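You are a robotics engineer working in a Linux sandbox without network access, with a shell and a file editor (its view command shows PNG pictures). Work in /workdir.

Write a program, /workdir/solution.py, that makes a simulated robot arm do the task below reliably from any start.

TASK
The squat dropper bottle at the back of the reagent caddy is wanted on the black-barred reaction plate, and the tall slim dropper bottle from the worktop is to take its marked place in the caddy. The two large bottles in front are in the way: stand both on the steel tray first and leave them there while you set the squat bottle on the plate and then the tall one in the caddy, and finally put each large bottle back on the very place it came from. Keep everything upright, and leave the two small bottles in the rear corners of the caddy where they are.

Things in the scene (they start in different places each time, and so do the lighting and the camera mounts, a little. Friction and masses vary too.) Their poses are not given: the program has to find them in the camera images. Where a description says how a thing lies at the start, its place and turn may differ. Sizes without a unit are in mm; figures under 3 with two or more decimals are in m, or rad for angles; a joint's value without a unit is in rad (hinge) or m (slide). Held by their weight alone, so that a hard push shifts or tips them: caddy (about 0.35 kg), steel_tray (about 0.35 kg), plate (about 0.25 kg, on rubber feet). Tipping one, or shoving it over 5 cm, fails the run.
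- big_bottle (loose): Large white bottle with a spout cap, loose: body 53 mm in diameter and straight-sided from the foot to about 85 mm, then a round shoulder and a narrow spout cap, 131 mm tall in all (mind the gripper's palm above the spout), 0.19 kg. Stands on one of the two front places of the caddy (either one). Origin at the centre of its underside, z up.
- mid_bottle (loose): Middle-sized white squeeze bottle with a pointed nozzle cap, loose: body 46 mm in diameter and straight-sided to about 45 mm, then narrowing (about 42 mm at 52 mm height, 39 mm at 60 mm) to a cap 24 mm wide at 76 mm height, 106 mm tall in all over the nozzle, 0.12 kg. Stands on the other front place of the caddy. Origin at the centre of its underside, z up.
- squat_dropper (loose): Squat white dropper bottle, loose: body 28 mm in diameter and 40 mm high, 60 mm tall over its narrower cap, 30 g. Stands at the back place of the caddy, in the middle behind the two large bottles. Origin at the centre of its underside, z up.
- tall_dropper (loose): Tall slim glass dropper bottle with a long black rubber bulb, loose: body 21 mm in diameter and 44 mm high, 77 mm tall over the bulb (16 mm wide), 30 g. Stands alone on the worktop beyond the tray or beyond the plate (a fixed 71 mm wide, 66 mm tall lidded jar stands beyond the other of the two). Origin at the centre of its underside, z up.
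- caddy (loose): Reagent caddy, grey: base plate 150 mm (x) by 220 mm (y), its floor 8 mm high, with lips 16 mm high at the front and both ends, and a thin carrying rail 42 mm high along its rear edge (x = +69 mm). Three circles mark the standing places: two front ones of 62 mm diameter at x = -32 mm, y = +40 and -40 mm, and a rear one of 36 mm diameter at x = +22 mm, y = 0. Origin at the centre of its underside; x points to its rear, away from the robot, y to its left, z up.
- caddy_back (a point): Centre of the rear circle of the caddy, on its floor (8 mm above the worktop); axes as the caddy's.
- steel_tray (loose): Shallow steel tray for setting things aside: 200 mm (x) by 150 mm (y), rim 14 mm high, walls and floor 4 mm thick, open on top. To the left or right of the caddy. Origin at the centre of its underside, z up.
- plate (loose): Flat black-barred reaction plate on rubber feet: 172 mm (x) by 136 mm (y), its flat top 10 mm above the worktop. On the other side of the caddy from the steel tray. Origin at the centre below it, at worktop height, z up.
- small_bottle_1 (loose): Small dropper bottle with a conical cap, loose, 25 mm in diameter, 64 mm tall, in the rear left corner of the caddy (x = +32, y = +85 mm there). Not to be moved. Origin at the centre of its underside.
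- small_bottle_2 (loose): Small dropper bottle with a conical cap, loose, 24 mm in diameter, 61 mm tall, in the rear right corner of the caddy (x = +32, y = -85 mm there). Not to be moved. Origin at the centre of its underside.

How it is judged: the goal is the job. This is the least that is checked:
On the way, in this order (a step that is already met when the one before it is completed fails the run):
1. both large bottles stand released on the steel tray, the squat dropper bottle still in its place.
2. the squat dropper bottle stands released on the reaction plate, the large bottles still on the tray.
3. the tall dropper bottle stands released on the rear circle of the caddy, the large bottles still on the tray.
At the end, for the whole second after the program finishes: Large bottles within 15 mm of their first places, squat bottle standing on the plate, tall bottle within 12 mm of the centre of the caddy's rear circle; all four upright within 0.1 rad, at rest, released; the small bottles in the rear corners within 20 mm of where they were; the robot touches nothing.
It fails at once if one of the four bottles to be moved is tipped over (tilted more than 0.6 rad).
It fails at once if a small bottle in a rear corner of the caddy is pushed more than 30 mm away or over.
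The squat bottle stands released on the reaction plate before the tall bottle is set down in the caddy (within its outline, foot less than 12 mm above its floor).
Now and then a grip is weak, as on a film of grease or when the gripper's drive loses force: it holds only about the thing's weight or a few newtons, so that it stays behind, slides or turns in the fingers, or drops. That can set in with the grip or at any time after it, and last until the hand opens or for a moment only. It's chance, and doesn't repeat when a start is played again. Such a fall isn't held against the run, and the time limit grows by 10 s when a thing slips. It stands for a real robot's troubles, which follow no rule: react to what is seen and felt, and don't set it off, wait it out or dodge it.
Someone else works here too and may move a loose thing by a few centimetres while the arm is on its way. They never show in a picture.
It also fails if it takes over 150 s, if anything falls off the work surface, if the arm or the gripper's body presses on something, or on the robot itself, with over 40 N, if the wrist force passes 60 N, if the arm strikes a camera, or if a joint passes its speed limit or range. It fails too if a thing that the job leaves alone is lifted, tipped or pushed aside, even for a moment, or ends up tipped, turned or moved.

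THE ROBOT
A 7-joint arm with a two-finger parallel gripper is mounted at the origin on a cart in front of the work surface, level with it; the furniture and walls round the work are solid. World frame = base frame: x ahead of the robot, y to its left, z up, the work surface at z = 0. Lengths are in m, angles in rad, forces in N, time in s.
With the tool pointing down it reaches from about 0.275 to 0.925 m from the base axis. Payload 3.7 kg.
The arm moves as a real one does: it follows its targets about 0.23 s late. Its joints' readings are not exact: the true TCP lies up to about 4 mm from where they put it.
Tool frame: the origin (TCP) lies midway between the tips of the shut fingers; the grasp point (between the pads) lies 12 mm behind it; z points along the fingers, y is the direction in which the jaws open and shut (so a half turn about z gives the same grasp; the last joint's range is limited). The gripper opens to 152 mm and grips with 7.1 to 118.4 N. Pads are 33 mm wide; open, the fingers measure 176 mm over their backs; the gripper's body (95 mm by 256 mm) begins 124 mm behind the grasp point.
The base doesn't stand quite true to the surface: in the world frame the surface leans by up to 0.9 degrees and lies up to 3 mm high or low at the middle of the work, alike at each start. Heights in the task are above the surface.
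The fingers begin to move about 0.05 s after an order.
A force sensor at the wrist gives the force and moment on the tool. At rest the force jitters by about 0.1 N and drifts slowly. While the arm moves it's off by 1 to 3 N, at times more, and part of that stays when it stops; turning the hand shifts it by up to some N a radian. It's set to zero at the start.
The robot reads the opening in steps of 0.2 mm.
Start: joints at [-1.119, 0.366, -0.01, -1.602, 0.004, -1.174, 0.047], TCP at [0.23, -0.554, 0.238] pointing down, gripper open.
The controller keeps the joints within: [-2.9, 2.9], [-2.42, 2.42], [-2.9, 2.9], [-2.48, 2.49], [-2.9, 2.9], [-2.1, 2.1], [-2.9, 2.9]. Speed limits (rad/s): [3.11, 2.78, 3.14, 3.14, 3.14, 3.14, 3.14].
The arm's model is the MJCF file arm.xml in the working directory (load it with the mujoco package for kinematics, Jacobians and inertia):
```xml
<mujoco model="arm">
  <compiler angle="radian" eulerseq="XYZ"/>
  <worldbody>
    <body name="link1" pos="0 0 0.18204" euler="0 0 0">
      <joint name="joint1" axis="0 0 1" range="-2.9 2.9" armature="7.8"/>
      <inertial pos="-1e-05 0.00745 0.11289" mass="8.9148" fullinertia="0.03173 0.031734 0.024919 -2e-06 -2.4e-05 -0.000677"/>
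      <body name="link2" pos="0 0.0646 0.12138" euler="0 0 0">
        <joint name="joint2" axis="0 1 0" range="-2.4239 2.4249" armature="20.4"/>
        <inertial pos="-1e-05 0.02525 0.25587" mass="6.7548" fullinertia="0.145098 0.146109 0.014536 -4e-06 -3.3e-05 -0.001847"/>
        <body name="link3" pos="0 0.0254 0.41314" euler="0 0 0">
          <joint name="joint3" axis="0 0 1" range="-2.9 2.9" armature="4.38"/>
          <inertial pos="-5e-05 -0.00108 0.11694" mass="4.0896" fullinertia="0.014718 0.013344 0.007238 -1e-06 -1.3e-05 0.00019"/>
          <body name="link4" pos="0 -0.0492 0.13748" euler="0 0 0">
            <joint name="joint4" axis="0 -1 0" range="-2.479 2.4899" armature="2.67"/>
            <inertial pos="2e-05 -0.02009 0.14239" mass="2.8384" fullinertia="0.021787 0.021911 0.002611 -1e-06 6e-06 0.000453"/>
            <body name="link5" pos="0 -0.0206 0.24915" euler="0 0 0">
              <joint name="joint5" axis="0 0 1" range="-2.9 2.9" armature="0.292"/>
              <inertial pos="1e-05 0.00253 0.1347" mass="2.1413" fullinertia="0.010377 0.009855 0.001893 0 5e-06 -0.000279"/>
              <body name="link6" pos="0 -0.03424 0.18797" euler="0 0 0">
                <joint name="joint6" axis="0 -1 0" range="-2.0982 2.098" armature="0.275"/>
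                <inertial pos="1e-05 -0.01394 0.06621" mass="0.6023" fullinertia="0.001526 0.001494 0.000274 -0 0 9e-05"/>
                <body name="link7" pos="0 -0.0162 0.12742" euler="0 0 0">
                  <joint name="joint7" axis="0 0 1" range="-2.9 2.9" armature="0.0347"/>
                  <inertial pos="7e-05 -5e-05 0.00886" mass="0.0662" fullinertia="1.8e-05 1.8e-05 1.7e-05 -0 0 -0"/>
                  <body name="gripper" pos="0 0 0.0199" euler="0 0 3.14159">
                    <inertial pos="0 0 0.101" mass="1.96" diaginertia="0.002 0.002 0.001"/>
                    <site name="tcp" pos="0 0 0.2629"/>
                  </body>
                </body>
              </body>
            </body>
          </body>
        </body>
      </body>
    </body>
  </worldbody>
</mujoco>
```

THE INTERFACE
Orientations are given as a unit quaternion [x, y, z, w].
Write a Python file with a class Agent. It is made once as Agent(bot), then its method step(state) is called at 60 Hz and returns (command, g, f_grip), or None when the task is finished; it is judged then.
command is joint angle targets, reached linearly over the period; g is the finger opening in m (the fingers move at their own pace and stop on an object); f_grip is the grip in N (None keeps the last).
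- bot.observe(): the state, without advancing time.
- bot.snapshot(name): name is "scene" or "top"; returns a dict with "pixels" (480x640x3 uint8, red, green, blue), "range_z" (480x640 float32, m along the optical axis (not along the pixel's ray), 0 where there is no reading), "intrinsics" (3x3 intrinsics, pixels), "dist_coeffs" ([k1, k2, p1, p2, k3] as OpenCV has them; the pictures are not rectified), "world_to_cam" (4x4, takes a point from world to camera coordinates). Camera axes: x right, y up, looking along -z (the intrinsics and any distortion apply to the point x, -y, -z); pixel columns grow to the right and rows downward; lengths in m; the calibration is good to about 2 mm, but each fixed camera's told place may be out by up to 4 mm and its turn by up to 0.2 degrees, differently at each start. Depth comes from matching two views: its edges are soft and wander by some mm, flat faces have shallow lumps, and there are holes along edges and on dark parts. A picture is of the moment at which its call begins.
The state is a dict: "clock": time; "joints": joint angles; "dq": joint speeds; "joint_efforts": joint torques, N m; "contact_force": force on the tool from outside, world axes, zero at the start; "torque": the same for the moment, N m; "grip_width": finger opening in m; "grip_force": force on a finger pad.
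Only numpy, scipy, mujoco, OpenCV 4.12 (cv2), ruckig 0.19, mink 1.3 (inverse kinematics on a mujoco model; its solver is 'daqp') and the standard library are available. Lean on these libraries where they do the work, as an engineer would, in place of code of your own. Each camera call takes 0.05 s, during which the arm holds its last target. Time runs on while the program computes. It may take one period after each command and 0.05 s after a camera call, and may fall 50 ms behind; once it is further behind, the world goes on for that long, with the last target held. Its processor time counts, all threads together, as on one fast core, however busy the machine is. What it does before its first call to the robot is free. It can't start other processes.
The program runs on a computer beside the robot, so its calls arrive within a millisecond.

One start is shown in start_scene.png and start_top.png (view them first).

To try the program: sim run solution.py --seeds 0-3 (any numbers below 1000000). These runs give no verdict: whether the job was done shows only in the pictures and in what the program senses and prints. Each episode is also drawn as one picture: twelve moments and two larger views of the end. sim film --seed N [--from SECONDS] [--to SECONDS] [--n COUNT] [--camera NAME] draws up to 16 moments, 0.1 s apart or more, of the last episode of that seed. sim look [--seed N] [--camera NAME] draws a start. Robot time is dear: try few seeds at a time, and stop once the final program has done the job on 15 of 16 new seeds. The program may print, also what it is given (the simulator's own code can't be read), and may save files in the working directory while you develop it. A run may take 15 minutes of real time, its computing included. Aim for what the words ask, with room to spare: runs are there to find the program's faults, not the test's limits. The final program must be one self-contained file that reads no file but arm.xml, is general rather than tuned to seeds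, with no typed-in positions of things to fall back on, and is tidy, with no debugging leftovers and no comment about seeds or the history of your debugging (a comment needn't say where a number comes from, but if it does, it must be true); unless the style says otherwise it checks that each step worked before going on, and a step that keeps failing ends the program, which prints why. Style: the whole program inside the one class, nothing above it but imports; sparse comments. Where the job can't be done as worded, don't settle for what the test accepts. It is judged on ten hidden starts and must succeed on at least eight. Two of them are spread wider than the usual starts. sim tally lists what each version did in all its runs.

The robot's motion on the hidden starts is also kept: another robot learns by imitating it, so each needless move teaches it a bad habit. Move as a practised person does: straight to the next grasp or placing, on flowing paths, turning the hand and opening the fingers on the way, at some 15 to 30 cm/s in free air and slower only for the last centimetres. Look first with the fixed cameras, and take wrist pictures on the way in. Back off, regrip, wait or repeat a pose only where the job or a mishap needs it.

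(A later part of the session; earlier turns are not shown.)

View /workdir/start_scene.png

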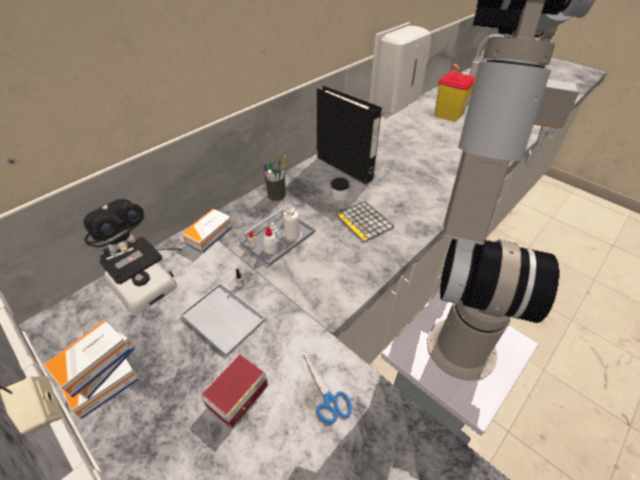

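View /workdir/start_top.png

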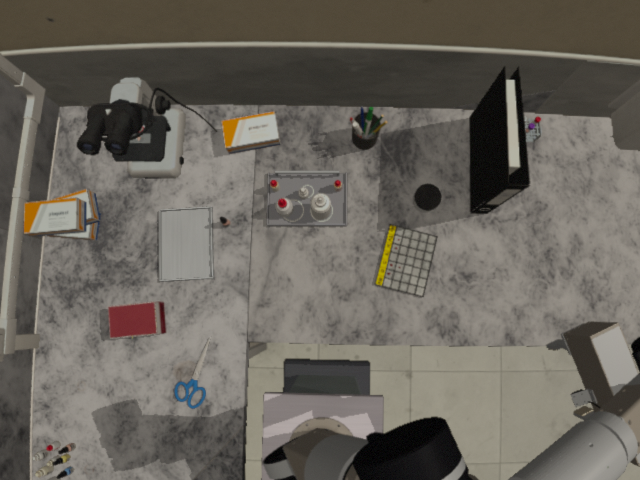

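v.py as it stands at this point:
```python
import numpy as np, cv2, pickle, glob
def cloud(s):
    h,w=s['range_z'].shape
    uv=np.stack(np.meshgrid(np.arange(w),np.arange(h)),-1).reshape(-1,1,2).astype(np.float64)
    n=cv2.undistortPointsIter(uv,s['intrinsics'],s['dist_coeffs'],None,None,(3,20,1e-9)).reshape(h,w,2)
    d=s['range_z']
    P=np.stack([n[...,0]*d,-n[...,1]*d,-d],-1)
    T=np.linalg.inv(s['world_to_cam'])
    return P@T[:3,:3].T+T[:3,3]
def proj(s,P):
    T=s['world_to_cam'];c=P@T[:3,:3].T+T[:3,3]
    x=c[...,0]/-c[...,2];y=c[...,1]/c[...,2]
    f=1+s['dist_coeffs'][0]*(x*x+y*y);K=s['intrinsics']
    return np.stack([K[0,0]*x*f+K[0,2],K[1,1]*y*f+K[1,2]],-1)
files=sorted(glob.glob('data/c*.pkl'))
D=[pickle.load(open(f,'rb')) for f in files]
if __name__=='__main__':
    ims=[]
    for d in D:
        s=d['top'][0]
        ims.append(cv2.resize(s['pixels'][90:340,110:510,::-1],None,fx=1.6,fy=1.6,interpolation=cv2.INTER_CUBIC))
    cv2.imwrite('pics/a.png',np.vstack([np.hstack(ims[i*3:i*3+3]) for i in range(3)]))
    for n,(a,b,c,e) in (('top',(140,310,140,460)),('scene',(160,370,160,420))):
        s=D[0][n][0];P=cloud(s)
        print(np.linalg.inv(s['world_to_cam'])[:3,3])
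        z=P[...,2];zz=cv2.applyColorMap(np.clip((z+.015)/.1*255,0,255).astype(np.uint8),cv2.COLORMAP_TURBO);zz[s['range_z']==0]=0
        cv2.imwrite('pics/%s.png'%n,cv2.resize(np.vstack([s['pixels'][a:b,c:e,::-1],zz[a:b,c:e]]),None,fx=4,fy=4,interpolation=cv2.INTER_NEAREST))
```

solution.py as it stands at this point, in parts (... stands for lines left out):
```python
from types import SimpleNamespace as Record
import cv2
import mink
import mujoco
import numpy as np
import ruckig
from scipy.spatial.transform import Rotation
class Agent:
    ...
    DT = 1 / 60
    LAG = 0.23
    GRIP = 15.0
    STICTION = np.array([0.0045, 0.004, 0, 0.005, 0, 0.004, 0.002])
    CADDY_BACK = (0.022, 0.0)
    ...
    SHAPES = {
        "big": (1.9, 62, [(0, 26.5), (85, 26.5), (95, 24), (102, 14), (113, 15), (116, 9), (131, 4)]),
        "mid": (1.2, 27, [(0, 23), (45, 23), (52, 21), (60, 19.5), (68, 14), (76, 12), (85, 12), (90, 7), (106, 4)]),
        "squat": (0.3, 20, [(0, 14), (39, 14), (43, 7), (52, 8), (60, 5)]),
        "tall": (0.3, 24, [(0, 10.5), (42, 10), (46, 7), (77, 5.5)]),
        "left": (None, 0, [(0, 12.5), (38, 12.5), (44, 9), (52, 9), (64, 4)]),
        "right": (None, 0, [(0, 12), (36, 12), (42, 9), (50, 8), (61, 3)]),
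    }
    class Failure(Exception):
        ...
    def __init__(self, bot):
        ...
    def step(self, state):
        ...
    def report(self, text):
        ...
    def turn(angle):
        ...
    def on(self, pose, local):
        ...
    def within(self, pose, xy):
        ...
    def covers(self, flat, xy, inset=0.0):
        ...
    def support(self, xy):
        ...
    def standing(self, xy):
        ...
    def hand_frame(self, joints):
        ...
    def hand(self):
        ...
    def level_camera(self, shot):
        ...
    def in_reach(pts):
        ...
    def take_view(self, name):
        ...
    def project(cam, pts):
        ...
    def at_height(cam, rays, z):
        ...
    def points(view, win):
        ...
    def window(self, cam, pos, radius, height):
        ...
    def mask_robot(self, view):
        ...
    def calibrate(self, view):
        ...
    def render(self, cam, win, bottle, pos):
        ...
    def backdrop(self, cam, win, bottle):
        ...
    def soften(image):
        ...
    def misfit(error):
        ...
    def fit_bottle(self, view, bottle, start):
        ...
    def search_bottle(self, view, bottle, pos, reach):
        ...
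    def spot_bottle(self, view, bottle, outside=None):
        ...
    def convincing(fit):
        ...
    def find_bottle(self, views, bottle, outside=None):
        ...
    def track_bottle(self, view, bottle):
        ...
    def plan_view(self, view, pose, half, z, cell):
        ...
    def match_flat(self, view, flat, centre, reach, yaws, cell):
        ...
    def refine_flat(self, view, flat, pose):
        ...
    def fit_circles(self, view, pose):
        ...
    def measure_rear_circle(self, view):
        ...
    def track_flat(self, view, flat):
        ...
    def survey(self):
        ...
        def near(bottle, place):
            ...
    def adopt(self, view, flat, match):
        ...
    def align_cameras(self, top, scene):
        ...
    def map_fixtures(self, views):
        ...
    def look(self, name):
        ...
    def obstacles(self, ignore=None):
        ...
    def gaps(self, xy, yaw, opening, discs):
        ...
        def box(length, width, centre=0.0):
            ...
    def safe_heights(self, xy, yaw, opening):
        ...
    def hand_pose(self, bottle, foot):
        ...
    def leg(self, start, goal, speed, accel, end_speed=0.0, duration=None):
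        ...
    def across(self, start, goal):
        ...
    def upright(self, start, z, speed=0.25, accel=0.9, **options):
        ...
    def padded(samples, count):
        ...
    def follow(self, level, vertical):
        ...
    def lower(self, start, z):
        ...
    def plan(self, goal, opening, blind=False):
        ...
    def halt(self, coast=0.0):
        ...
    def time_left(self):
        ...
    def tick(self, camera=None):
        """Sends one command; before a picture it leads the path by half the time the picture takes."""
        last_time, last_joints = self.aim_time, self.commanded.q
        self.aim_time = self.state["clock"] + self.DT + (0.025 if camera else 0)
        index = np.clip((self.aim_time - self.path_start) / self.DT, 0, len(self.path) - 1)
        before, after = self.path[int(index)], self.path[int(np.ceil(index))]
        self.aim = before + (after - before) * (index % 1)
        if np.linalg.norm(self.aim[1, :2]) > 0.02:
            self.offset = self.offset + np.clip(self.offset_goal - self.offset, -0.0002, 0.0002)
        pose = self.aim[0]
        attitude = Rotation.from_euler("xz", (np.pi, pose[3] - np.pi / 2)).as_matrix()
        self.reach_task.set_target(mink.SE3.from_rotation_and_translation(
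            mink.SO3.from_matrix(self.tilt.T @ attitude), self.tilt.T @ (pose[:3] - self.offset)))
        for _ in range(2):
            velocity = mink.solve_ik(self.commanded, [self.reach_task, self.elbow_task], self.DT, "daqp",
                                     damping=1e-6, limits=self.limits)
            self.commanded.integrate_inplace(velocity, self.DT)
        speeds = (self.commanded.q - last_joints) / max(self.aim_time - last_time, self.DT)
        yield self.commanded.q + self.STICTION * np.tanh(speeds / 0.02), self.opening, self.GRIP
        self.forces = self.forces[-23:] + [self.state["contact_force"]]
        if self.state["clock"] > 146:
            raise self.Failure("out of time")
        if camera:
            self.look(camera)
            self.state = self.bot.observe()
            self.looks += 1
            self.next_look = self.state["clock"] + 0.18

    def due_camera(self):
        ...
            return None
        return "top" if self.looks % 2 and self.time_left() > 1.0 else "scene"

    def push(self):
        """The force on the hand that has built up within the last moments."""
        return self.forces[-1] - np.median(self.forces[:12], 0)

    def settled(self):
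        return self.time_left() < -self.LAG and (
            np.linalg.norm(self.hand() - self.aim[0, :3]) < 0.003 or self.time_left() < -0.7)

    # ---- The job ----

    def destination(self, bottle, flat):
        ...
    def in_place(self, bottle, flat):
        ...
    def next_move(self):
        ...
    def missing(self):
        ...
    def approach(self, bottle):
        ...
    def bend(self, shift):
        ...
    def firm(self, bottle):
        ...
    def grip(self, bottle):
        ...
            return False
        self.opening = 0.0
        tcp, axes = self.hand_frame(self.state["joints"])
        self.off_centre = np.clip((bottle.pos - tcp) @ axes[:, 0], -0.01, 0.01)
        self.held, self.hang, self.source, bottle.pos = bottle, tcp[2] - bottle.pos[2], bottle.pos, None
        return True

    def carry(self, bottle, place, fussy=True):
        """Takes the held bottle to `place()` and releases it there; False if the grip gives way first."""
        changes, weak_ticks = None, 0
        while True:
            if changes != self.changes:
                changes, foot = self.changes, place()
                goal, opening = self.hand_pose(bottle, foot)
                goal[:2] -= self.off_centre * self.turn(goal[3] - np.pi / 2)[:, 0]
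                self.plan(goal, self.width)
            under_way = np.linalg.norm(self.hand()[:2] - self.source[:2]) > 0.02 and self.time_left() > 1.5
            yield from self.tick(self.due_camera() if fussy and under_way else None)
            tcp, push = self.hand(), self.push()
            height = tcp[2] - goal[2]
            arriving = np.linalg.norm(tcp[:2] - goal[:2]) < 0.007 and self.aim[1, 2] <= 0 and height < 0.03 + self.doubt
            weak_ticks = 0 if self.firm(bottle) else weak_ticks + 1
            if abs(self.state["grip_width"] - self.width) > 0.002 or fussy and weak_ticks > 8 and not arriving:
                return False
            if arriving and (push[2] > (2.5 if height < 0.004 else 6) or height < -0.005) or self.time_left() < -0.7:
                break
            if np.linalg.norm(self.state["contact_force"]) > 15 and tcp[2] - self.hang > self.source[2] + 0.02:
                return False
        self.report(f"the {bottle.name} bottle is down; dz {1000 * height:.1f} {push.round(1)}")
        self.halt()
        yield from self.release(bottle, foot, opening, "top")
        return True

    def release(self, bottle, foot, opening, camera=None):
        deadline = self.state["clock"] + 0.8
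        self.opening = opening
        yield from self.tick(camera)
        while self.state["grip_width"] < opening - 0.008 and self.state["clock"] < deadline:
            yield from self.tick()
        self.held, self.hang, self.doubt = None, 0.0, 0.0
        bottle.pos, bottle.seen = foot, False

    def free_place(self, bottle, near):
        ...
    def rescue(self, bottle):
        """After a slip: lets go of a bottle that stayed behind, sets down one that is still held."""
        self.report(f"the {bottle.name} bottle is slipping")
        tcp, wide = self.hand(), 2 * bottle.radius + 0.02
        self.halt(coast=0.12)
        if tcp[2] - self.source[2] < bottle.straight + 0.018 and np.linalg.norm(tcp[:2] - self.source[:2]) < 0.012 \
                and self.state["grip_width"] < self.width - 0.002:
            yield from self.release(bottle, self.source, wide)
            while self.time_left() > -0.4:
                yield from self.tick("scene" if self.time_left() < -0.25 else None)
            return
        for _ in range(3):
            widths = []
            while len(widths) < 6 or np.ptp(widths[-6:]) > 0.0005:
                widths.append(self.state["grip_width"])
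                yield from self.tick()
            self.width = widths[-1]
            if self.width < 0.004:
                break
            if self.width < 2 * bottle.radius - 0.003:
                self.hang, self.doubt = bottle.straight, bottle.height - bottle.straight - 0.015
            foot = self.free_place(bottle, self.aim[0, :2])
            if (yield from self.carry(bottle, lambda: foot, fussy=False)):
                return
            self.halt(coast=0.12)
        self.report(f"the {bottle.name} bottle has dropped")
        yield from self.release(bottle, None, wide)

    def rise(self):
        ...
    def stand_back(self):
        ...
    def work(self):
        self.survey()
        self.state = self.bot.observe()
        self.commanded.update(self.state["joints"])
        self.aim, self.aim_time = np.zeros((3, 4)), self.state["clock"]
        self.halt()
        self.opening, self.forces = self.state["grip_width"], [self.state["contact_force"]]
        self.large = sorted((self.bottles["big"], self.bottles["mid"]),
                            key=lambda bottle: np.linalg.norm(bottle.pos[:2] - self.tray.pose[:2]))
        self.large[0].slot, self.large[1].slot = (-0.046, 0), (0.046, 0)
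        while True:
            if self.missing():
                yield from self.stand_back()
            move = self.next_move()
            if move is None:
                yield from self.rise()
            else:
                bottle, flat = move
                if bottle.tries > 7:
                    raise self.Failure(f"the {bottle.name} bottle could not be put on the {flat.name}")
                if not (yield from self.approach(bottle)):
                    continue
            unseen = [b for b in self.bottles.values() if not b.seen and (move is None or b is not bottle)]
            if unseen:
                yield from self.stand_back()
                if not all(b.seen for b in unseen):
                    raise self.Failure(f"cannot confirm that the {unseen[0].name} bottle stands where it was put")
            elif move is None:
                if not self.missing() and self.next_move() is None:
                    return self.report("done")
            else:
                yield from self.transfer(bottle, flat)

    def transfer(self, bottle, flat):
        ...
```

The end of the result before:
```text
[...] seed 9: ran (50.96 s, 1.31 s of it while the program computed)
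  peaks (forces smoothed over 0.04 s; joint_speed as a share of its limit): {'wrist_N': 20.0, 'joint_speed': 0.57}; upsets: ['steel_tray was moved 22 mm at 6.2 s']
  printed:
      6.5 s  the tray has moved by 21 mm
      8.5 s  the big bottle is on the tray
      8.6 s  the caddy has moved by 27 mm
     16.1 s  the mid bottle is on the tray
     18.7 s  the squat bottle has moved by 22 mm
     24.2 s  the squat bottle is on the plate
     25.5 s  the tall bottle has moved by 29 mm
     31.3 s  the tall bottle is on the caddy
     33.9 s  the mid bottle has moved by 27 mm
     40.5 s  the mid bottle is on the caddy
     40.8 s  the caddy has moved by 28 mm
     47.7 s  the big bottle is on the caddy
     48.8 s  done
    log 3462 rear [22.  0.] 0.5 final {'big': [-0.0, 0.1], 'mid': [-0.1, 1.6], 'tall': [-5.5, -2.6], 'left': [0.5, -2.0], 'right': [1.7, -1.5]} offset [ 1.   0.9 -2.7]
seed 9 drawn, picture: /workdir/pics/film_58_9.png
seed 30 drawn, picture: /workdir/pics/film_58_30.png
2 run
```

```bash
cd /workdir; python - <<'E'
s=open('solution.py').read()
def rep(a,b):
    global s
    assert s.count(a)==1,(s.count(a),a); s=s.replace(a,b)
def between(a,b,new):
    global s
    i=s.index(a);j=s.index(b,i) if b else len(s);s=s[:i]+new+s[j:]
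between("    def carry(","    def release(",'''    def carry(self, bottle, place, rescuing=False):
        """Takes the held bottle to `place()` and releases it there; False if the grip gives way first."""
        changes, weak_ticks = None, 0
        while True:
            if changes != self.changes:
                changes, foot = self.changes, place()
                goal, opening = self.hand_pose(bottle, foot)
                goal[:2] -= self.off_centre * self.turn(goal[3] - np.pi / 2)[:, 0]
                self.plan(goal, self.width)
            under_way = np.linalg.norm(self.hand()[:2] - self.source[:2]) > 0.02 and self.time_left() > 1.15
            yield from self.tick(self.due_camera() if under_way and not rescuing else None)
            tcp = self.hand()
            height = tcp[2] - goal[2]
            arriving = np.linalg.norm(tcp[:2] - goal[:2]) < 0.007 and self.aim[1, 2] <= 0 and height < 0.03 + self.doubt
            weak_ticks = 0 if self.firm(bottle) or arriving or rescuing else weak_ticks + 1
            if abs(self.state["grip_width"] - self.width) > 0.002 or weak_ticks > 8:
                return False
            touched = self.upward_push() > (2.5 if height < 0.004 else 6)
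            if arriving and (touched or height < -0.005) or self.time_left() < -0.7:
                self.halt()
                if height > 0.005:
                    yield from self.tick("scene")
                if changes == self.changes:
                    yield from self.release(bottle, foot, opening, "top")
                    return True
            elif np.linalg.norm(self.state["contact_force"]) > 15 and not arriving \\
                    and tcp[2] - self.hang > self.source[2] + 0.02:
                return False

''')
rep("fussy=False","rescuing=True")
between("    def push(","    def settled",'''    def upward_push(self):
        return self.lifts[-1] - np.median(self.lifts[:12])

''')
rep('self.forces = self.forces[-23:] + [self.state["contact_force"]]','self.lifts = self.lifts[-23:] + [self.state["contact_force"][2]]')
rep('self.opening, self.forces = self.state["grip_width"], [self.state["contact_force"]]','self.opening, self.lifts = self.state["grip_width"], [0.0]')
open('solution.py','w').write(s)
E
sed -n '1,95p;420,900p' solution.py; awk 'length>120{print FILENAME": "FNR}' solution.py
```

```text
from types import SimpleNamespace as Record

import cv2
import mink
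import mujoco
import numpy as np
import ruckig
from scipy.spatial.transform import Rotation


class Agent:
    """Swaps the dropper bottles of the reagent caddy.

    All work is in the bench frame: the top camera's world, levelled so that the worktop is z = 0.
    A hand pose is (x, y, z, yaw), yaw being the direction in which the jaws open.
    """

    DT = 1 / 60
    LAG = 0.23
    GRIP = 15.0
    STICTION = np.array([0.0045, 0.004, 0, 0.005, 0, 0.004, 0.002])
    CADDY_BACK = (0.022, 0.0)
    # Per bottle: weight in N, then in mm the fingertip height above its foot and its outline as (height, radius).
    SHAPES = {
        "big": (1.9, 62, [(0, 26.5), (85, 26.5), (95, 24), (102, 14), (113, 15), (116, 9), (131, 4)]),
        "mid": (1.2, 27, [(0, 23), (45, 23), (52, 21), (60, 19.5), (68, 14), (76, 12), (85, 12), (90, 7), (106, 4)]),
        "squat": (0.3, 20, [(0, 14), (39, 14), (43, 7), (52, 8), (60, 5)]),
        "tall": (0.3, 24, [(0, 10.5), (42, 10), (46, 7), (77, 5.5)]),
        "left": (None, 0, [(0, 12.5), (38, 12.5), (44, 9), (52, 9), (64, 4)]),
        "right": (None, 0, [(0, 12), (36, 12), (42, 9), (50, 8), (61, 3)]),
    }

    class Failure(Exception):
        pass

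    def __init__(self, bot):
        cv2.setNumThreads(1)
        self.bot = bot
        model = mujoco.MjModel.from_xml_path("arm.xml")
        self.commanded, self.measured = mink.Configuration(model), mink.Configuration(model)
        self.reach_task = mink.FrameTask("tcp", "site", 1.0, 1.0)
        self.elbow_task = mink.PostureTask(model, cost=[0, 0, 0.02, 0, 0, 0, 0])
        self.elbow_task.set_target(np.zeros(7))
        self.limits = [mink.ConfigurationLimit(model),
                       mink.VelocityLimit(model, {f"joint{i}": 2.0 for i in range(1, 8)})]
        self.bottles = {}
        for name, (weight, grip, outline) in self.SHAPES.items():
            z, r = np.array(outline).T / 1000
            count = int(z[-1] / 0.003)
            levels = (np.arange(count) + 0.5) * z[-1] / count
            self.bottles[name] = Record(name=name, grip=grip / 1000, height=z[-1], radius=r[0], straight=z[1],
                                        weight=weight, levels=levels, radii=np.interp(levels, z, r),
                                        pos=None, seen=True, misses=0, tries=0)
        self.caddy, self.tray, self.plate = self.flats = [
            Record(name=name, half=np.array(half), floor=floor, rim=rim, pose=None, rough=False)
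            for name, half, floor, rim in (("caddy", (0.075, 0.110), 0.008, 0.016),
                                           ("tray", (0.100, 0.075), 0.004, 0.014),
                                           ("plate", (0.086, 0.068), 0.010, 0.010))]
        self.rear, self.rear_share = self.CADDY_BACK, 0.5
        self.cameras = {}
        self.held = None
        self.hang = 0.0
        self.doubt = 0.0
        self.swapped = False
        self.changes = 0
        self.looks = 0
        self.next_look = 0.0
        self.script = self.work()

    def step(self, state):
        self.state = state
        try:
            return next(self.script, None)
        except self.Failure as failure:
            print(f"Stopped at {state['clock']:.1f} s: {failure}")
            return None

    def report(self, text):
        print(f"{self.state['clock']:5.1f} s  {text}")

    # ---- Geometry ----

    @staticmethod
    def turn(angle):
        c, s = np.cos(angle), np.sin(angle)
        return np.array([[c, -s], [s, c]])

    def on(self, pose, local):
        return pose[:2] + np.asarray(local) @ self.turn(pose[2]).T

    def within(self, pose, xy):
        return (xy - pose[:2]) @ self.turn(pose[2])

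    def covers(self, flat, xy, inset=0.0):
        return (abs(self.within(flat.pose, xy)) < flat.half - inset).all(-1)
    # ---- The scene as a whole ----

    def survey(self):
        top, scene = self.take_view("top"), self.take_view("scene")
        big, yaws = self.bottles["big"], np.arange(-0.7, 0.71, 0.1)
        self.adopt(top, self.caddy, max((self.match_flat(top, self.caddy, fit.pos[:2], 0.09, yaws, 0.006)
                                         for fit in self.spot_bottle(top, big)[:4]),
                                        key=lambda match: match.gain, default=None))

        def near(bottle, place):
            return self.search_bottle(top, bottle, self.standing(self.on(self.caddy.pose, place)), 0.025)

        big_y = max((0.04, -0.04), key=lambda y: near(big, (-0.032, y)).match)
        for name, place in (("big", (-0.032, big_y)), ("mid", (-0.032, -big_y)), ("squat", self.CADDY_BACK),
                            ("left", (0.032, 0.085)), ("right", (0.032, -0.085))):
            bottle = self.bottles[name]
            fit = near(bottle, place)
            if fit.match < 0.15:
                raise self.Failure(f"the {name} bottle is not to be seen in the caddy")
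            bottle.pos, bottle.home = fit.pos, self.within(self.caddy.pose, fit.pos[:2])

        layouts = [[self.match_flat(top, flat, self.caddy.pose[:2] + (-0.06, 0.34 * s), 0.23, yaws, 0.006)
                    for flat, s in ((self.tray, side), (self.plate, -side))] for side in (1, -1)]
        for flat, match in zip((self.tray, self.plate), max(layouts, key=lambda pair: pair[0].gain + pair[1].gain)):
            self.adopt(top, flat, match)
        self.align_cameras(top, scene)
        self.find_bottle((top, scene), self.bottles["tall"], outside=self.caddy)
        self.map_fixtures((top, scene))

    def adopt(self, view, flat, match):
        if match is None or match.match < 0.2:
            raise self.Failure(f"the {flat.name} is not to be seen")
        flat.pose = self.refine_flat(view, flat, match.pose)

    def align_cameras(self, top, scene):
        """Shifts the scene camera to agree with the top one; the arm starts out midway between the two."""
        told = scene.cam.origin.copy()
        for _ in range(2):
            fits = [(b, self.fit_bottle(scene, b, b.pos)) for b in self.bottles.values() if b.pos is not None]
            shifts = [bottle.pos - fit.pos for bottle, fit in fits if fit.match > 0.35 and fit.visible > 0.45]
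            if shifts:
                scene.cam.origin += np.mean(shifts, 0)
        self.tilt = Rotation.from_matrix([top.cam.tilt, scene.cam.tilt]).mean().as_matrix()
        self.offset = (top.cam.shift + scene.cam.shift + scene.cam.origin - told) / 2
        self.offset_goal, self.spread = self.offset.copy(), np.eye(3) * 0.004 ** 2

    def map_fixtures(self, views):
        """Highest point, per centimetre square, of everything that is not the robot or part of the job."""
        pts = []
        for view in views:
            steady = cv2.morphologyEx(view.depth, cv2.MORPH_GRADIENT, np.ones((2, 2))) < 0.03
            pts.append(self.points(view, np.s_[:, :])[view.valid & steady & (view.height > 0.025) & (view.height < 0.5)])
        pts = np.vstack(pts)
        pts = pts[(pts[:, 0] > 0.15) & (np.hypot(pts[:, 0], pts[:, 1]) < 1.1)]
        pts = pts[~self.covers(self.caddy, pts[:, :2], -0.02)]
        pts = pts[np.linalg.norm(pts[:, :2] - self.bottles["tall"].pos[:2], axis=1) > 0.035]
        tcp = self.hand()
        pts = pts[(np.linalg.norm(pts[:, :2] - tcp[:2], axis=1) > 0.2) | (pts[:, 2] < tcp[2] - 0.05)]
        pts = pts[np.argsort(-pts[:, 2])]
        cells = np.rint(pts[:, :2] * 100).astype(int) @ (1000, 1)
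        _, highest, count = np.unique(cells, return_index=True, return_counts=True)
        self.fixtures = pts[highest[count > 2]].astype(float)

    def look(self, name):
        view = self.take_view(name)
        self.mask_robot(view)
        if name == "scene":
            self.calibrate(view)
        for flat in self.flats:
            self.track_flat(view, flat)
        for bottle in self.bottles.values():
            if bottle.pos is not None:
                self.track_bottle(view, bottle)
        if name == "top" and self.rear_share < 0.95 and not self.bottles["tall"].tries:
            self.measure_rear_circle(view)
        return view

    # ---- Paths ----

    def obstacles(self, ignore=None):
        """Discs (x, y, top, radius) that cover everything the hand could meet."""
        discs = [np.c_[self.fixtures, np.full(len(self.fixtures), 0.008)]]
        line = np.linspace(-1, 1, 21)
        square = np.vstack([np.c_[line, np.full(21, s)][:, ::flip] for s in (-1, 1) for flip in (1, -1)])
        for flat in self.flats:
            discs.append(np.c_[self.on(flat.pose, square * (flat.half - 0.002)), np.tile((flat.rim, 0.002), (84, 1))])
        discs.append(np.c_[self.on(self.caddy.pose, np.c_[np.full(21, 0.069), 0.1 * line]), np.tile((0.042, 0.003), (21, 1))])
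        for bottle in self.bottles.values():
            if bottle.pos is not None and bottle is not ignore:
                for foot, top in ((0, bottle.straight + 0.015), (bottle.straight + 0.015, bottle.height)):
                    discs.append([[*bottle.pos[:2], bottle.pos[2] + top, bottle.radii[bottle.levels > foot].max()]])
        return np.vstack(discs)

    def gaps(self, xy, yaw, opening, discs):
        """Level distances from each disc to the fingers, the gripper's body and the hand's axis."""
        dx, dy = discs[:, 0] - xy[:, :1], discs[:, 1] - xy[:, 1:]
        c, s = np.cos(yaw)[:, None], np.sin(yaw)[:, None]
        along, across = abs(c * dx + s * dy), c * dy - s * dx

        def box(length, width, centre=0.0):
            return np.hypot(np.maximum(along - length, 0), np.maximum(abs(across - centre) - width, 0)) - discs[:, 3]

        body_and_bracket = np.minimum(box(0.128, 0.032), box(0.04, 0.02, centre=0.046))
        return box(opening / 2 + 0.014, 0.0165), body_and_bracket, np.hypot(dx, dy) - discs[:, 3]

    def safe_heights(self, xy, yaw, opening):
        discs = self.obstacles()
        discs = discs[((discs[:, :2] > xy.min(0) - 0.18) & (discs[:, :2] < xy.max(0) + 0.18)).all(1)]
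        fingers, body, axis = self.gaps(xy, yaw, opening, discs)
        top = discs[:, 2]
        need = np.maximum(np.where(fingers < 0.012, top + 0.015, 0), np.where(body < 0.02, top - 0.115, 0))
        if self.held:
            need = np.maximum(need, np.where(axis < self.held.radius + 0.012, top + self.hang + self.doubt + 0.025, 0))
        return need.max(1, initial=self.hang + self.doubt + 0.035)

    def hand_pose(self, bottle, foot):
        """The hand pose and opening with most room to grip or release the bottle at this place."""
        z = foot[2] + (self.hang if self.held else bottle.grip)
        discs = self.obstacles(ignore=bottle)
        discs = discs[np.linalg.norm(discs[:, :2] - foot[:2], axis=1) < 0.2]
        yaws = np.arctan2(foot[1], foot[0]) + np.arange(-1.1, 2.1, 0.05)
        options = []
        for gap in (0.014, 0.010, 0.007):
            opening = 2 * (bottle.radius + gap)
            fingers, body, _ = self.gaps(foot[None, :2], yaws, opening, discs)
            fingers -= 0.08 * np.maximum(discs[:, 2] - z - 0.02, 0)
            room = np.minimum(fingers[:, discs[:, 2] > z - 0.006].min(1, initial=gap + 0.002),
                              body[:, discs[:, 2] > z + 0.12].min(1, initial=1) - 0.008)
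            score = room - 0.004 * abs(yaws - self.aim[0, 3])
            best = score.argmax()
            options.append((score[best], room[best], yaws[best], opening))
        _, room, yaw, opening = max(options)
        if room < 0:
            raise self.Failure(f"there is no room for the fingers round the {bottle.name} bottle")
        return np.r_[foot[:2], z, yaw], opening

    def leg(self, start, goal, speed, accel, end_speed=0.0, duration=None):
        """Jerk-limited samples [tick, (position, velocity, acceleration), axis]; a goal of None brakes."""
        n = start.shape[1]
        order, path = ruckig.InputParameter(n), ruckig.Trajectory(n)
        order.current_position, order.current_velocity, order.current_acceleration = start.tolist()
        if goal is None:
            order.control_interface = ruckig.ControlInterface.Velocity
        else:
            order.target_position = list(goal)
        order.target_velocity = [end_speed] * n
        order.max_velocity, order.max_acceleration = list(speed), list(accel)
        order.max_jerk = [7 * a for a in accel]
        order.synchronization = ruckig.Synchronization.Phase
        order.minimum_duration = duration
        ruckig.Ruckig(n).calculate(order, path)
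        return np.array([path.at_time(t) for t in np.arange(0, path.duration + self.DT, self.DT)])

    def across(self, start, goal):
        way = np.ones(2) if goal is None else abs(goal[:2] - start[0, :2]) + 1e-6
        share = np.maximum(way / np.linalg.norm(way), 0.35)
        return self.leg(start, goal, [*(0.24 if self.held else 0.29) * share, 1.3], [*0.8 * share, 3.5])

    def upright(self, start, z, speed=0.25, accel=0.9, **options):
        return self.leg(start, None if z is None else [z], [speed], [accel], **options)

    @staticmethod
    def padded(samples, count):
        return samples[np.minimum(np.arange(count), len(samples) - 1)]

    def follow(self, level, vertical):
        count = max(len(level), len(vertical))
        self.path = np.dstack([self.padded(level, count), self.padded(vertical, count)])[..., [0, 1, 3, 2]]
        self.path_start = self.aim_time

    def lower(self, start, z):
        """A held bottle goes down slowly at the end, and on past its place until it is felt to touch."""
        legs = [start[None]]
        if not self.held:
            return self.upright(start, z, 0.2, 0.6)
        for above, speed, end_speed in ((0.018 + self.doubt, 0.2, 0.05), (0.004, 0.05, 0.015), (-0.008, 0.015, 0)):
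            if legs[-1][-1, 0, 0] > z + above + 0.008 or not end_speed:
                legs.append(self.upright(legs[-1][-1], z + above, speed, 0.7, end_speed=-end_speed)[1:])
        return np.vstack(legs)

    def plan(self, goal, opening, blind=False):
        """Up, across and down, overlapped as far as the things on the way allow."""
        here, height = self.aim[:, [0, 1, 3]], self.aim[:, 2:3]
        level = self.across(here, goal[[0, 1, 3]])
        away = np.linalg.norm(level[:, 0, :2] - goal[:2], axis=1) + 0.03 * abs(level[:, 0, 2] - goal[3])
        if away.max() < 0.008:
            return self.follow(level, self.lower(height, goal[2]))
        for braking in (False, True):
            stop = self.across(here, None) if braking else here[None]
            level = self.across(stop[-1], goal[[0, 1, 3]])
            xy, yaw = level[:, 0, :2], level[:, 0, 2]
            need = np.repeat(self.safe_heights(xy[::2], yaw[::2], opening), 2)[:len(level)]
            half = len(need) // 2
            need[:half] = np.maximum(need[:half], self.hang + 0.045)
            need = np.maximum(need, 0.16 * blind)
            cruise = max(need.max() + 0.012, goal[2])
            for end in (0, -1):
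                need[np.linalg.norm(xy - xy[end], axis=1) + 0.03 * abs(yaw - yaw[end]) < 0.002] = -1
            sinking = height[0, 0] > cruise + 0.02
            up = self.upright(height, cruise, duration=0.7 * len(level) * self.DT if sinking else None)
            z = self.padded(up[:, 0, 0], len(up) + len(stop) + len(level))
            wait = next(k for k in range(len(up) + 1) if (z[len(stop) - 1 + k:][:len(need)] >= need).all())
            if wait == 0 or abs(here[1]).max() < 1e-6:
                break
        level = np.vstack([self.padded(stop, len(stop) + wait)[:-1], level])
        need = np.r_[np.full(len(level) - len(need), -1), need]
        down = self.lower(up[-1], goal[2])
        z = self.padded(down[:, 0, 0], len(need))
        start = next(k for k in range(len(up) - 1, len(up) + len(need)) if (z[:len(need[k:])] >= need[k:]).all())
        self.follow(level, np.vstack([self.padded(up, start), down]))

    def halt(self, coast=0.0):
        """Drops the rest of the path and stops where the hand really is, or `coast` seconds further on."""
        tcp, axes = self.hand_frame(self.state["joints"] + coast * self.state["dq"])
        yaw = np.arctan2(-axes[1, 1], -axes[0, 1])
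        yaw += 2 * np.pi * np.rint((self.aim[0, 3] - yaw) / (2 * np.pi))
        self.aim = np.vstack([np.r_[tcp, yaw], np.zeros((2, 4))])
        self.path, self.path_start = self.aim[None], self.aim_time

    def time_left(self):
        return self.path_start + (len(self.path) - 1) * self.DT - self.state["clock"]

    # ---- Control ----

    def tick(self, camera=None):
        """Sends one command; before a picture it leads the path by half the time the picture takes."""
        last_time, last_joints = self.aim_time, self.commanded.q
        self.aim_time = self.state["clock"] + self.DT + (0.025 if camera else 0)
        index = np.clip((self.aim_time - self.path_start) / self.DT, 0, len(self.path) - 1)
        before, after = self.path[int(index)], self.path[int(np.ceil(index))]
        self.aim = before + (after - before) * (index % 1)
        if np.linalg.norm(self.aim[1, :2]) > 0.02:
            self.offset = self.offset + np.clip(self.offset_goal - self.offset, -0.0002, 0.0002)
        pose = self.aim[0]
        attitude = Rotation.from_euler("xz", (np.pi, pose[3] - np.pi / 2)).as_matrix()
        self.reach_task.set_target(mink.SE3.from_rotation_and_translation(
            mink.SO3.from_matrix(self.tilt.T @ attitude), self.tilt.T @ (pose[:3] - self.offset)))
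        for _ in range(2):
            velocity = mink.solve_ik(self.commanded, [self.reach_task, self.elbow_task], self.DT, "daqp",
                                     damping=1e-6, limits=self.limits)
            self.commanded.integrate_inplace(velocity, self.DT)
        speeds = (self.commanded.q - last_joints) / max(self.aim_time - last_time, self.DT)
        yield self.commanded.q + self.STICTION * np.tanh(speeds / 0.02), self.opening, self.GRIP
        self.lifts = self.lifts[-23:] + [self.state["contact_force"][2]]
        if self.state["clock"] > 146:
            raise self.Failure("out of time")
        if camera:
            self.look(camera)
            self.state = self.bot.observe()
            self.looks += 1
            self.next_look = self.state["clock"] + 0.18

    def due_camera(self):
        if self.state["clock"] < self.next_look:
            return None
        return "top" if self.looks % 2 and self.time_left() > 1.0 else "scene"

    def upward_push(self):
        return self.lifts[-1] - np.median(self.lifts[:12])

    def settled(self):
        return self.time_left() < -self.LAG and (
            np.linalg.norm(self.hand() - self.aim[0, :3]) < 0.003 or self.time_left() < -0.7)

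    # ---- The job ----

    def destination(self, bottle, flat):
        if flat is self.caddy:
            local = self.rear if bottle.name == "tall" else bottle.home
        else:
            local = bottle.slot if flat is self.tray else (0, 0)
        return np.r_[self.on(flat.pose, local), flat.floor]

    def in_place(self, bottle, flat):
        if bottle.pos is None:
            return False
        if flat is self.caddy:
            return np.linalg.norm(bottle.pos - self.destination(bottle, flat)) < (0.009 if bottle.name == "tall" else 0.012)
        return self.covers(flat, bottle.pos[:2], bottle.radius + 0.003)

    def next_move(self):
        near, far = self.large
        swap = [(self.bottles["squat"], self.plate), (self.bottles["tall"], self.caddy)]
        moves = swap + [(far, self.caddy), (near, self.caddy)] if self.swapped else [(near, self.tray), (far, self.tray)] + swap
        move = next((move for move in moves if not self.in_place(*move)), None)
        return move or (None if self.swapped else (far, self.caddy))

    def missing(self):
        return [bottle for bottle in self.bottles.values() if bottle.pos is None or bottle.misses > 1]

    def approach(self, bottle):
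        """Brings the open fingers round the bottle, following it if it is moved meanwhile."""
        changes, goal, start = None, None, self.hand()[:2]
        while goal is None or not self.settled():
            move = self.next_move()
            if self.missing() or move is None or move[0] is not bottle:
                return False
            if changes != self.changes:
                changes = self.changes
                goal, opening = self.hand_pose(bottle, bottle.pos)
                self.plan(goal, max(opening, min(self.opening, 0.085)))
            elif np.linalg.norm(bottle.pos[:2] - goal[:2]) > 0.001 and self.time_left() > 0.4:
                self.bend(bottle.pos[:2] - goal[:2])
                goal[:2] = bottle.pos[:2]
            if np.linalg.norm(self.hand()[:2] - start) > 0.03 or np.linalg.norm(goal[:2] - start) < 0.06:
                self.opening = opening
            yield from self.tick(self.due_camera() if self.time_left() > 0.05 else None)
            if np.linalg.norm(self.state["contact_force"]) > 12:
                self.report(f"the hand met something on its way to the {bottle.name} bottle")
                self.halt()
                bottle.tries += 1
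                yield from self.stand_back()
                return False
        return True

    def bend(self, shift):
        """Eases the rest of the path sideways."""
        ticks = np.arange(len(self.path)) - (self.aim_time - self.path_start) / self.DT
        u = np.clip(ticks / min(ticks[-1], 20), 0, 1)
        self.path[:, 0, :2] += np.outer(u * u * (3 - 2 * u), shift)

    def firm(self, bottle):
        return self.state["grip_force"] > 1 + 2.5 * bottle.weight

    def grip(self, bottle):
        opening, firm_ticks = self.opening, 0
        deadline = self.state["clock"] + 1.0
        while firm_ticks < 3 and self.state["clock"] < deadline:
            self.opening = max(self.opening - 0.08 * self.DT, 0)
            yield from self.tick()
            firm_ticks = firm_ticks + 1 if self.firm(bottle) else 0
        self.width = self.state["grip_width"]
        around = abs(self.width - 2 * bottle.radius) < 0.004
        if not (around and self.firm(bottle)):
            self.report(f"{'weak' if around else 'missed'} grip on the {bottle.name} bottle")
            yield from self.release(bottle, bottle.pos, max(opening, self.width + 0.01))
            if not around:
                yield from self.stand_back()
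            return False
        self.opening = 0.0
        tcp, axes = self.hand_frame(self.state["joints"])
        self.off_centre = np.clip((bottle.pos - tcp) @ axes[:, 0], -0.01, 0.01)
        self.held, self.hang, self.source, bottle.pos = bottle, tcp[2] - bottle.pos[2], bottle.pos, None
        return True

    def carry(self, bottle, place, rescuing=False):
        """Takes the held bottle to `place()` and releases it there; False if the grip gives way first."""
        changes, weak_ticks = None, 0
        while True:
            if changes != self.changes:
                changes, foot = self.changes, place()
                goal, opening = self.hand_pose(bottle, foot)
                goal[:2] -= self.off_centre * self.turn(goal[3] - np.pi / 2)[:, 0]
                self.plan(goal, self.width)
            under_way = np.linalg.norm(self.hand()[:2] - self.source[:2]) > 0.02 and self.time_left() > 1.15
            yield from self.tick(self.due_camera() if under_way and not rescuing else None)
            tcp = self.hand()
            height = tcp[2] - goal[2]
            arriving = np.linalg.norm(tcp[:2] - goal[:2]) < 0.007 and self.aim[1, 2] <= 0 and height < 0.03 + self.doubt
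            weak_ticks = 0 if self.firm(bottle) or arriving or rescuing else weak_ticks + 1
            if abs(self.state["grip_width"] - self.width) > 0.002 or weak_ticks > 8:
                return False
            touched = self.upward_push() > (2.5 if height < 0.004 else 6)
            if arriving and (touched or height < -0.005) or self.time_left() < -0.7:
                self.halt()
                if height > 0.005:
                    yield from self.tick("scene")
                if changes == self.changes:
                    yield from self.release(bottle, foot, opening, "top")
                    return True
            elif np.linalg.norm(self.state["contact_force"]) > 15 and not arriving \
                    and tcp[2] - self.hang > self.source[2] + 0.02:
                return False

    def release(self, bottle, foot, opening, camera=None):
        deadline = self.state["clock"] + 0.8
        self.opening = opening
        yield from self.tick(camera)
        while self.state["grip_width"] < opening - 0.008 and self.state["clock"] < deadline:
            yield from self.tick()
        self.held, self.hang, self.doubt = None, 0.0, 0.0
        bottle.pos, bottle.seen = foot, False

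    def free_place(self, bottle, near):
        """The nearest level place with room for the bottle and the fingers."""
        spots = near + np.mgrid[-10:11, -10:11].reshape(2, -1).T * 0.012
        discs = self.obstacles()
        discs = discs[np.linalg.norm(discs[:, :2] - near, axis=1) < 0.25]
        room = self.gaps(spots, np.zeros(len(spots)), 0, discs)[2] - np.where(discs[:, 2] > 0.02, 0.025, 0.008)
        spots = np.vstack([spots[(room.min(1, initial=1) > bottle.radius) & (spots[:, 0] > 0.38)], self.source[:2]])
        return self.standing(spots[np.linalg.norm(spots - near, axis=1).argmin()])

    def rescue(self, bottle):
        """After a slip: lets go of a bottle that stayed behind, sets down one that is still held."""
        self.report(f"the {bottle.name} bottle is slipping")
        tcp, wide = self.hand(), 2 * bottle.radius + 0.02
        self.halt(coast=0.12)
        if tcp[2] - self.source[2] < bottle.straight + 0.018 and np.linalg.norm(tcp[:2] - self.source[:2]) < 0.012 \
                and self.state["grip_width"] < self.width - 0.002:
            yield from self.release(bottle, self.source, wide)
            while self.time_left() > -0.4:
                yield from self.tick("scene" if self.time_left() < -0.25 else None)
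            return
        for _ in range(3):
            widths = []
            while len(widths) < 6 or np.ptp(widths[-6:]) > 0.0005:
                widths.append(self.state["grip_width"])
                yield from self.tick()
            self.width = widths[-1]
            if self.width < 0.004:
                break
            if self.width < 2 * bottle.radius - 0.003:
                self.hang, self.doubt = bottle.straight, bottle.height - bottle.straight - 0.015
            foot = self.free_place(bottle, self.aim[0, :2])
            if (yield from self.carry(bottle, lambda: foot, rescuing=True)):
                return
            self.halt(coast=0.12)
        self.report(f"the {bottle.name} bottle has dropped")
        yield from self.release(bottle, None, wide)

    def rise(self):
        self.follow(self.across(self.aim[:, [0, 1, 3]], None), self.upright(self.aim[:, 2:3], 0.17))
        while self.time_left() > -self.LAG:
            yield from self.tick(self.due_camera() if self.time_left() < 0.3 else None)

    def stand_back(self):
        """Draws the arm in, out of the cameras' way, and finds all the bottles again."""
        bearing = np.arctan2(self.aim[0, 1], self.aim[0, 0]) - 0.3
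        self.plan(np.r_[0.32 * self.turn(bearing)[:, 0], 0.2, bearing], self.opening, blind=True)
        while self.time_left() > -self.LAG:
            yield from self.tick()
        for camera in ("top", "scene", "top"):
            yield from self.tick(camera)
        lost = self.missing()
        for bottle in lost:
            bottle.pos = None
        for bottle in lost:
            self.find_bottle(map(self.look, ("top", "scene")), bottle)
            self.report(f"found the {bottle.name} bottle again")
        self.state = self.bot.observe()

    def work(self):
        self.survey()
        self.state = self.bot.observe()
        self.commanded.update(self.state["joints"])
        self.aim, self.aim_time = np.zeros((3, 4)), self.state["clock"]
        self.halt()
        self.opening, self.lifts = self.state["grip_width"], [0.0]
        self.large = sorted((self.bottles["big"], self.bottles["mid"]),
                            key=lambda bottle: np.linalg.norm(bottle.pos[:2] - self.tray.pose[:2]))
        self.large[0].slot, self.large[1].slot = (-0.046, 0), (0.046, 0)
        while True:
            if self.missing():
                yield from self.stand_back()
            move = self.next_move()
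            if move is None:
                yield from self.rise()
            else:
                bottle, flat = move
                if bottle.tries > 7:
                    raise self.Failure(f"the {bottle.name} bottle could not be put on the {flat.name}")
                if not (yield from self.approach(bottle)):
                    continue
            unseen = [b for b in self.bottles.values() if not b.seen and (move is None or b is not bottle)]
            if unseen:
                yield from self.stand_back()
                if not all(b.seen for b in unseen):
                    raise self.Failure(f"cannot confirm that the {unseen[0].name} bottle stands where it was put")
            elif move is None:
                if not self.missing() and self.next_move() is None:
                    return self.report("done")
            else:
                yield from self.transfer(bottle, flat)

    def transfer(self, bottle, flat):
        if bottle in self.large:
            self.swapped |= flat is self.caddy
            if flat is self.tray and not bottle.tries and self.in_place(bottle, self.caddy):
                bottle.home = self.within(self.caddy.pose, bottle.pos[:2])
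        bottle.tries += 1
        if (yield from self.grip(bottle)):
solution.py: 471
solution.py: 506
solution.py: 697
solution.py: 703
```

```bash
cd /workdir; python - <<'E'
s=open('solution.py').read()
def rep(a,b):
    global s
    assert s.count(a)==1,(s.count(a),a); s=s.replace(a,b)
def between(a,b,new):
    global s
    i=s.index(a);j=s.index(b,i) if b else len(s);s=s[:i]+new+s[j:]
rep("    STICTION =","    # Added to the joint targets in the direction of motion, to overcome friction.\n    STICTION =")
rep("        self.hang = 0.0\n        self.doubt = 0.0\n        self.swapped = False\n        self.changes = 0\n",
"        self.hang = 0.0  # how far the held bottle's foot is below the fingertips\n        self.doubt = 0.0  # how much lower it may be after a slip\n        self.swapped = False\n        self.changes = 0  # counts things seen to move, so that paths are planned anew\n")
rep("            pts.append(self.points(view, np.s_[:, :])[view.valid & steady & (view.height > 0.025) & (view.height < 0.5)])",
"            raised = (view.height > 0.025) & (view.height < 0.5)\n            pts.append(self.points(view, np.s_[:, :])[view.valid & steady & raised])")
rep("        discs.append(np.c_[self.on(self.caddy.pose, np.c_[np.full(21, 0.069), 0.1 * line]), np.tile((0.042, 0.003), (21, 1))])",
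"        rail = self.on(self.caddy.pose, np.c_[np.full(21, 0.069), 0.1 * line])\n        discs.append(np.c_[rail, np.tile((0.042, 0.003), (21, 1))])")
s=s.replace("self.upright(","self.vertical(").replace("def upright(","def vertical(")
rep("None if z is None else [z]","[z]")
rep('''    def follow(self, level, vertical):
        count = max(len(level), len(vertical))
        self.path = np.dstack([self.padded(level, count), self.padded(vertical, count)])''','''    def follow(self, level, heights):
        count = max(len(level), len(heights))
        self.path = np.dstack([self.padded(level, count), self.padded(heights, count)])''')
rep('''        legs = [start[None]]
        if not self.held:
            return self.vertical(start, z, 0.2, 0.6)
''','''        if not self.held:
            return self.vertical(start, z, 0.2, 0.6)
        legs = [start[None]]
''')
rep("blind=False):","least=0.0):");rep("0.16 * blind","least");rep("blind=True","least=0.16")
between("    def destination(","    def missing(",'''    def destination(self, bottle, flat):
        if flat is self.caddy:
            local = self.rear if bottle.name == "tall" else bottle.home
        else:
            local = self.tray_slot(bottle) if flat is self.tray else (0, 0)
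        return np.r_[self.on(flat.pose, local), flat.floor]

    def tray_slot(self, bottle):
        """The bottle's own end of the tray, shifted if another bottle stands too close to it."""
        slots = np.mgrid[-5:6, -3:4].reshape(2, -1).T * 0.0115
        cost = np.linalg.norm(slots - (-0.046 if bottle is self.large[0] else 0.046, 0), axis=1)
        for other in self.bottles.values():
            if other is not bottle and other.pos is not None:
                apart = np.linalg.norm(slots - self.within(self.tray.pose, other.pos[:2]), axis=1)
                cost += 10 * np.maximum(bottle.radius + other.radius + 0.035 - apart, 0)
        return slots[cost.argmin()]

    def in_place(self, bottle, flat):
        if bottle.pos is None:
            return False
        if flat is self.caddy:
            error = np.linalg.norm(bottle.pos - self.destination(bottle, flat))
            return error < (0.009 if bottle.name == "tall" else 0.012)
        return self.covers(flat, bottle.pos[:2], bottle.radius + 0.003)

    def next_move(self):
        """The first (bottle, where it belongs) that is still to be done, or None."""
        near, far = self.large
        aside, back = [(near, self.tray), (far, self.tray)], [(far, self.caddy), (near, self.caddy)]
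        swap = [(self.bottles["squat"], self.plate), (self.bottles["tall"], self.caddy)]
        moves = swap + back if self.swapped else aside + swap + back
        return next((move for move in moves if not self.in_place(*move)), None)

''')
rep("        self.large[0].slot, self.large[1].slot = (-0.046, 0), (0.046, 0)\n","")
rep("if bottle in self.large:",'if bottle.name in ("big", "mid"):')
i=s.index("    def transfer(");t=s[i:];s=s[:i].rstrip()+"\n"
rep("    def work(self):",t.rstrip()+"\n\n    def work(self):")
open('solution.py','w').write(s)
E
awk 'length>120{print FILENAME": "FNR}' solution.py
cat > fuzz.py <<'E'
import pickle,glob,numpy as np,solution,time
rng=np.random.default_rng(0);bad=0;n=0;worst=0;T=[]
for f in sorted(glob.glob('data/c*.pkl'))[:20]:
    d=pickle.load(open(f,'rb'))
    class Bot:
        def observe(s): return dict(d['st'])
        def snapshot(s,n): return d[n][0]
    a=solution.Agent(Bot());a.step(d['st']);B=list(a.bottles.values())[:4]
    for k in range(150):
        if k%3==0: b=B[rng.integers(4)];a.held=b if rng.random()<.5 else None;a.hang=b.grip if a.held else 0;p=b.pos if not a.held else a.destination(b,a.plate)
        n+=1
        try:
            t=time.process_time();g,o=a.hand_pose(b,p+np.r_[rng.normal(0,1,2)*rng.choice([0,1e-4,.003]),0]);a.plan(g,o);T.append(time.process_time()-t)
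            P=a.path;assert np.isfinite(P).all();worst=max(worst,abs(np.diff(P[:,0,:3],axis=0)).max(initial=0)*60)
            assert abs(P[-1,0,:2]-g[:2]).max()<1e-6 and P[:,0,2].min()>min(g[2]-.0085,a.aim[0,2]-.04),(P[:,0,2].min(),g,a.aim)
            i=rng.uniform(0,len(P)-1);a.aim=P[int(i)]+(P[int(np.ceil(i))]-P[int(i)])*(i%1)
        except Exception as e: bad+=1;print(repr(e)[:400])
print(n,bad,worst,np.percentile(T,[50,100]))
E
python fuzz.py | tail -20; python mkdev.py; rm data/run*; sim run dev.py --seeds 40-43
```

```text
Failure('there is no room for the fingers round the squat bottle')
AssertionError((np.float64(0.06195094038732343), array([ 0.41455241, -0.3620934 ,  0.072     , -0.667955  ]), array([[ 0.6079789 ,  0.24729224,  0.10418382, -0.65753589],
       [ 0.03222874,  0.08772659, -0.19361464,  0.00382356],
       [-0.28      , -0.76215965, -0.22938837,  0.        ]])))
AssertionError((np.float64(0.06195094038732343), array([ 0.41475898, -0.36218321,  0.072     , -0.66783106]), array([[ 0.6079789 ,  0.24729224,  0.10418382, -0.65753589],
       [ 0.03222874,  0.08772659, -0.19361464,  0.00382356],
       [-0.28      , -0.76215965, -0.22938837,  0.        ]])))
AssertionError((np.float64(0.06195094038732343), array([ 0.41470157, -0.36217455,  0.072     , -0.66788779]), array([[ 0.6079789 ,  0.24729224,  0.10418382, -0.65753589],
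       [ 0.03222874,  0.08772659, -0.19361464,  0.00382356],
       [-0.28      , -0.76215965, -0.22938837,  0.        ]])))
3000 4 0.28999987532133853 [0.00209712 0.01448447]
seed 40: ran (43.56 s, 1.27 s of it while the program computed)
  peaks (forces smoothed over 0.04 s; joint_speed as a share of its limit): {'wrist_N': 19.34, 'joint_speed': 0.35}
  printed:
      7.7 s  the mid bottle is on the tray
     14.5 s  the big bottle is on the tray
     20.7 s  the squat bottle is on the plate
     27.1 s  the tall bottle is on the caddy
     33.7 s  the big bottle is on the caddy
     40.2 s  the mid bottle is on the caddy
     41.5 s  done
    log 79211 rear [22.  -0.3] 0.99 final {'big': [-0.5, -0.7], 'mid': [-1.0, 0.4], 'tall': [1.3, -6.0], 'left': [1.1, -0.8], 'right': [0.8, -0.4]} offset [-7.5 -0.4 -5.1]
seed 41: ran (41.45 s, 1.25 s of it while the program computed)
  peaks (forces smoothed over 0.04 s; joint_speed as a share of its limit): {'wrist_N': 22.76, 'joint_speed': 0.57}; upsets: ['steel_tray was moved 15 mm at 3.5 s']
  printed:
      3.6 s  the tray has moved by 18 mm
      7.6 s  the mid bottle is on the tray
     14.0 s  the big bottle is on the tray
     16.3 s  the plate has moved by 15 mm
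     18.3 s  the plate has moved by 15 mm
     20.4 s  the squat bottle is on the plate
     25.8 s  the tall bottle is on the caddy
     25.8 s  the plate has moved by 17 mm
     25.8 s  the squat bottle has moved by 15 mm
     26.1 s  the plate has moved by 16 mm
     26.3 s  the squat bottle has moved by 14 mm
     31.9 s  the big bottle is on the caddy
     38.2 s  the mid bottle is on the caddy
     39.4 s  done
    log 95029 rear [23.   0.3] 0.99 final {'big': [-1.0, 1.4], 'mid': [-0.6, 0.8], 'tall': [1.2, -2.2], 'left': [-1.0, 1.5], 'right': [0.8, 2.5]} offset [-6.8  4.2 -5.3]
seed 42: ran (43.49 s, 1.26 s of it while the program computed)
  peaks (forces smoothed over 0.04 s; joint_speed as a share of its limit): {'wrist_N': 21.94, 'joint_speed': 0.55}
  printed:
      8.0 s  the mid bottle is on the tray
     15.0 s  the big bottle is on the tray
     21.4 s  the squat bottle is on the plate
     26.7 s  the tall bottle is on the caddy
     33.3 s  the big bottle is on the caddy
     40.2 s  the mid bottle is on the caddy
     41.4 s  done
    log 93640 rear [22.   0.7] 0.99 final {'big': [-3.4, -2.8], 'mid': [-0.6, -0.5], 'tall': [-2.5, -4.5], 'left': [3.5, -3.9], 'right': [0.7, 0.3]} offset [ 0.3  3.3 -8.4]
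seed 43: ran (39.59 s, 1.26 s of it while the program computed)
  peaks (forces smoothed over 0.04 s; joint_speed as a share of its limit): {'wrist_N': 23.66, 'joint_speed': 0.25}
  printed:
      6.8 s  the big bottle is on the tray
     13.1 s  the mid bottle is on the tray
     19.0 s  the squat bottle is on the plate
     24.5 s  the tall bottle is on the caddy
     30.6 s  the mid bottle is on the caddy
     36.4 s  the big bottle is on the caddy
     37.5 s  done
    log 92270 rear [23.  1.] 1.0 final {'big': [-2.4, -1.0], 'mid': [-3.3, -0.7], 'tall': [0.0, 0.1], 'left': [0.2, -2.0], 'right': [-0.0, -1.9]} offset [-3.7  2.8 -4.7]
seed 40 drawn, picture: /workdir/pics/film_62_40.png
seed 41 drawn, picture: /workdir/pics/film_62_41.png
seed 42 drawn, picture: /workdir/pics/film_62_42.png
seed 43 drawn, picture: /workdir/pics/film_62_43.png
4 run
```

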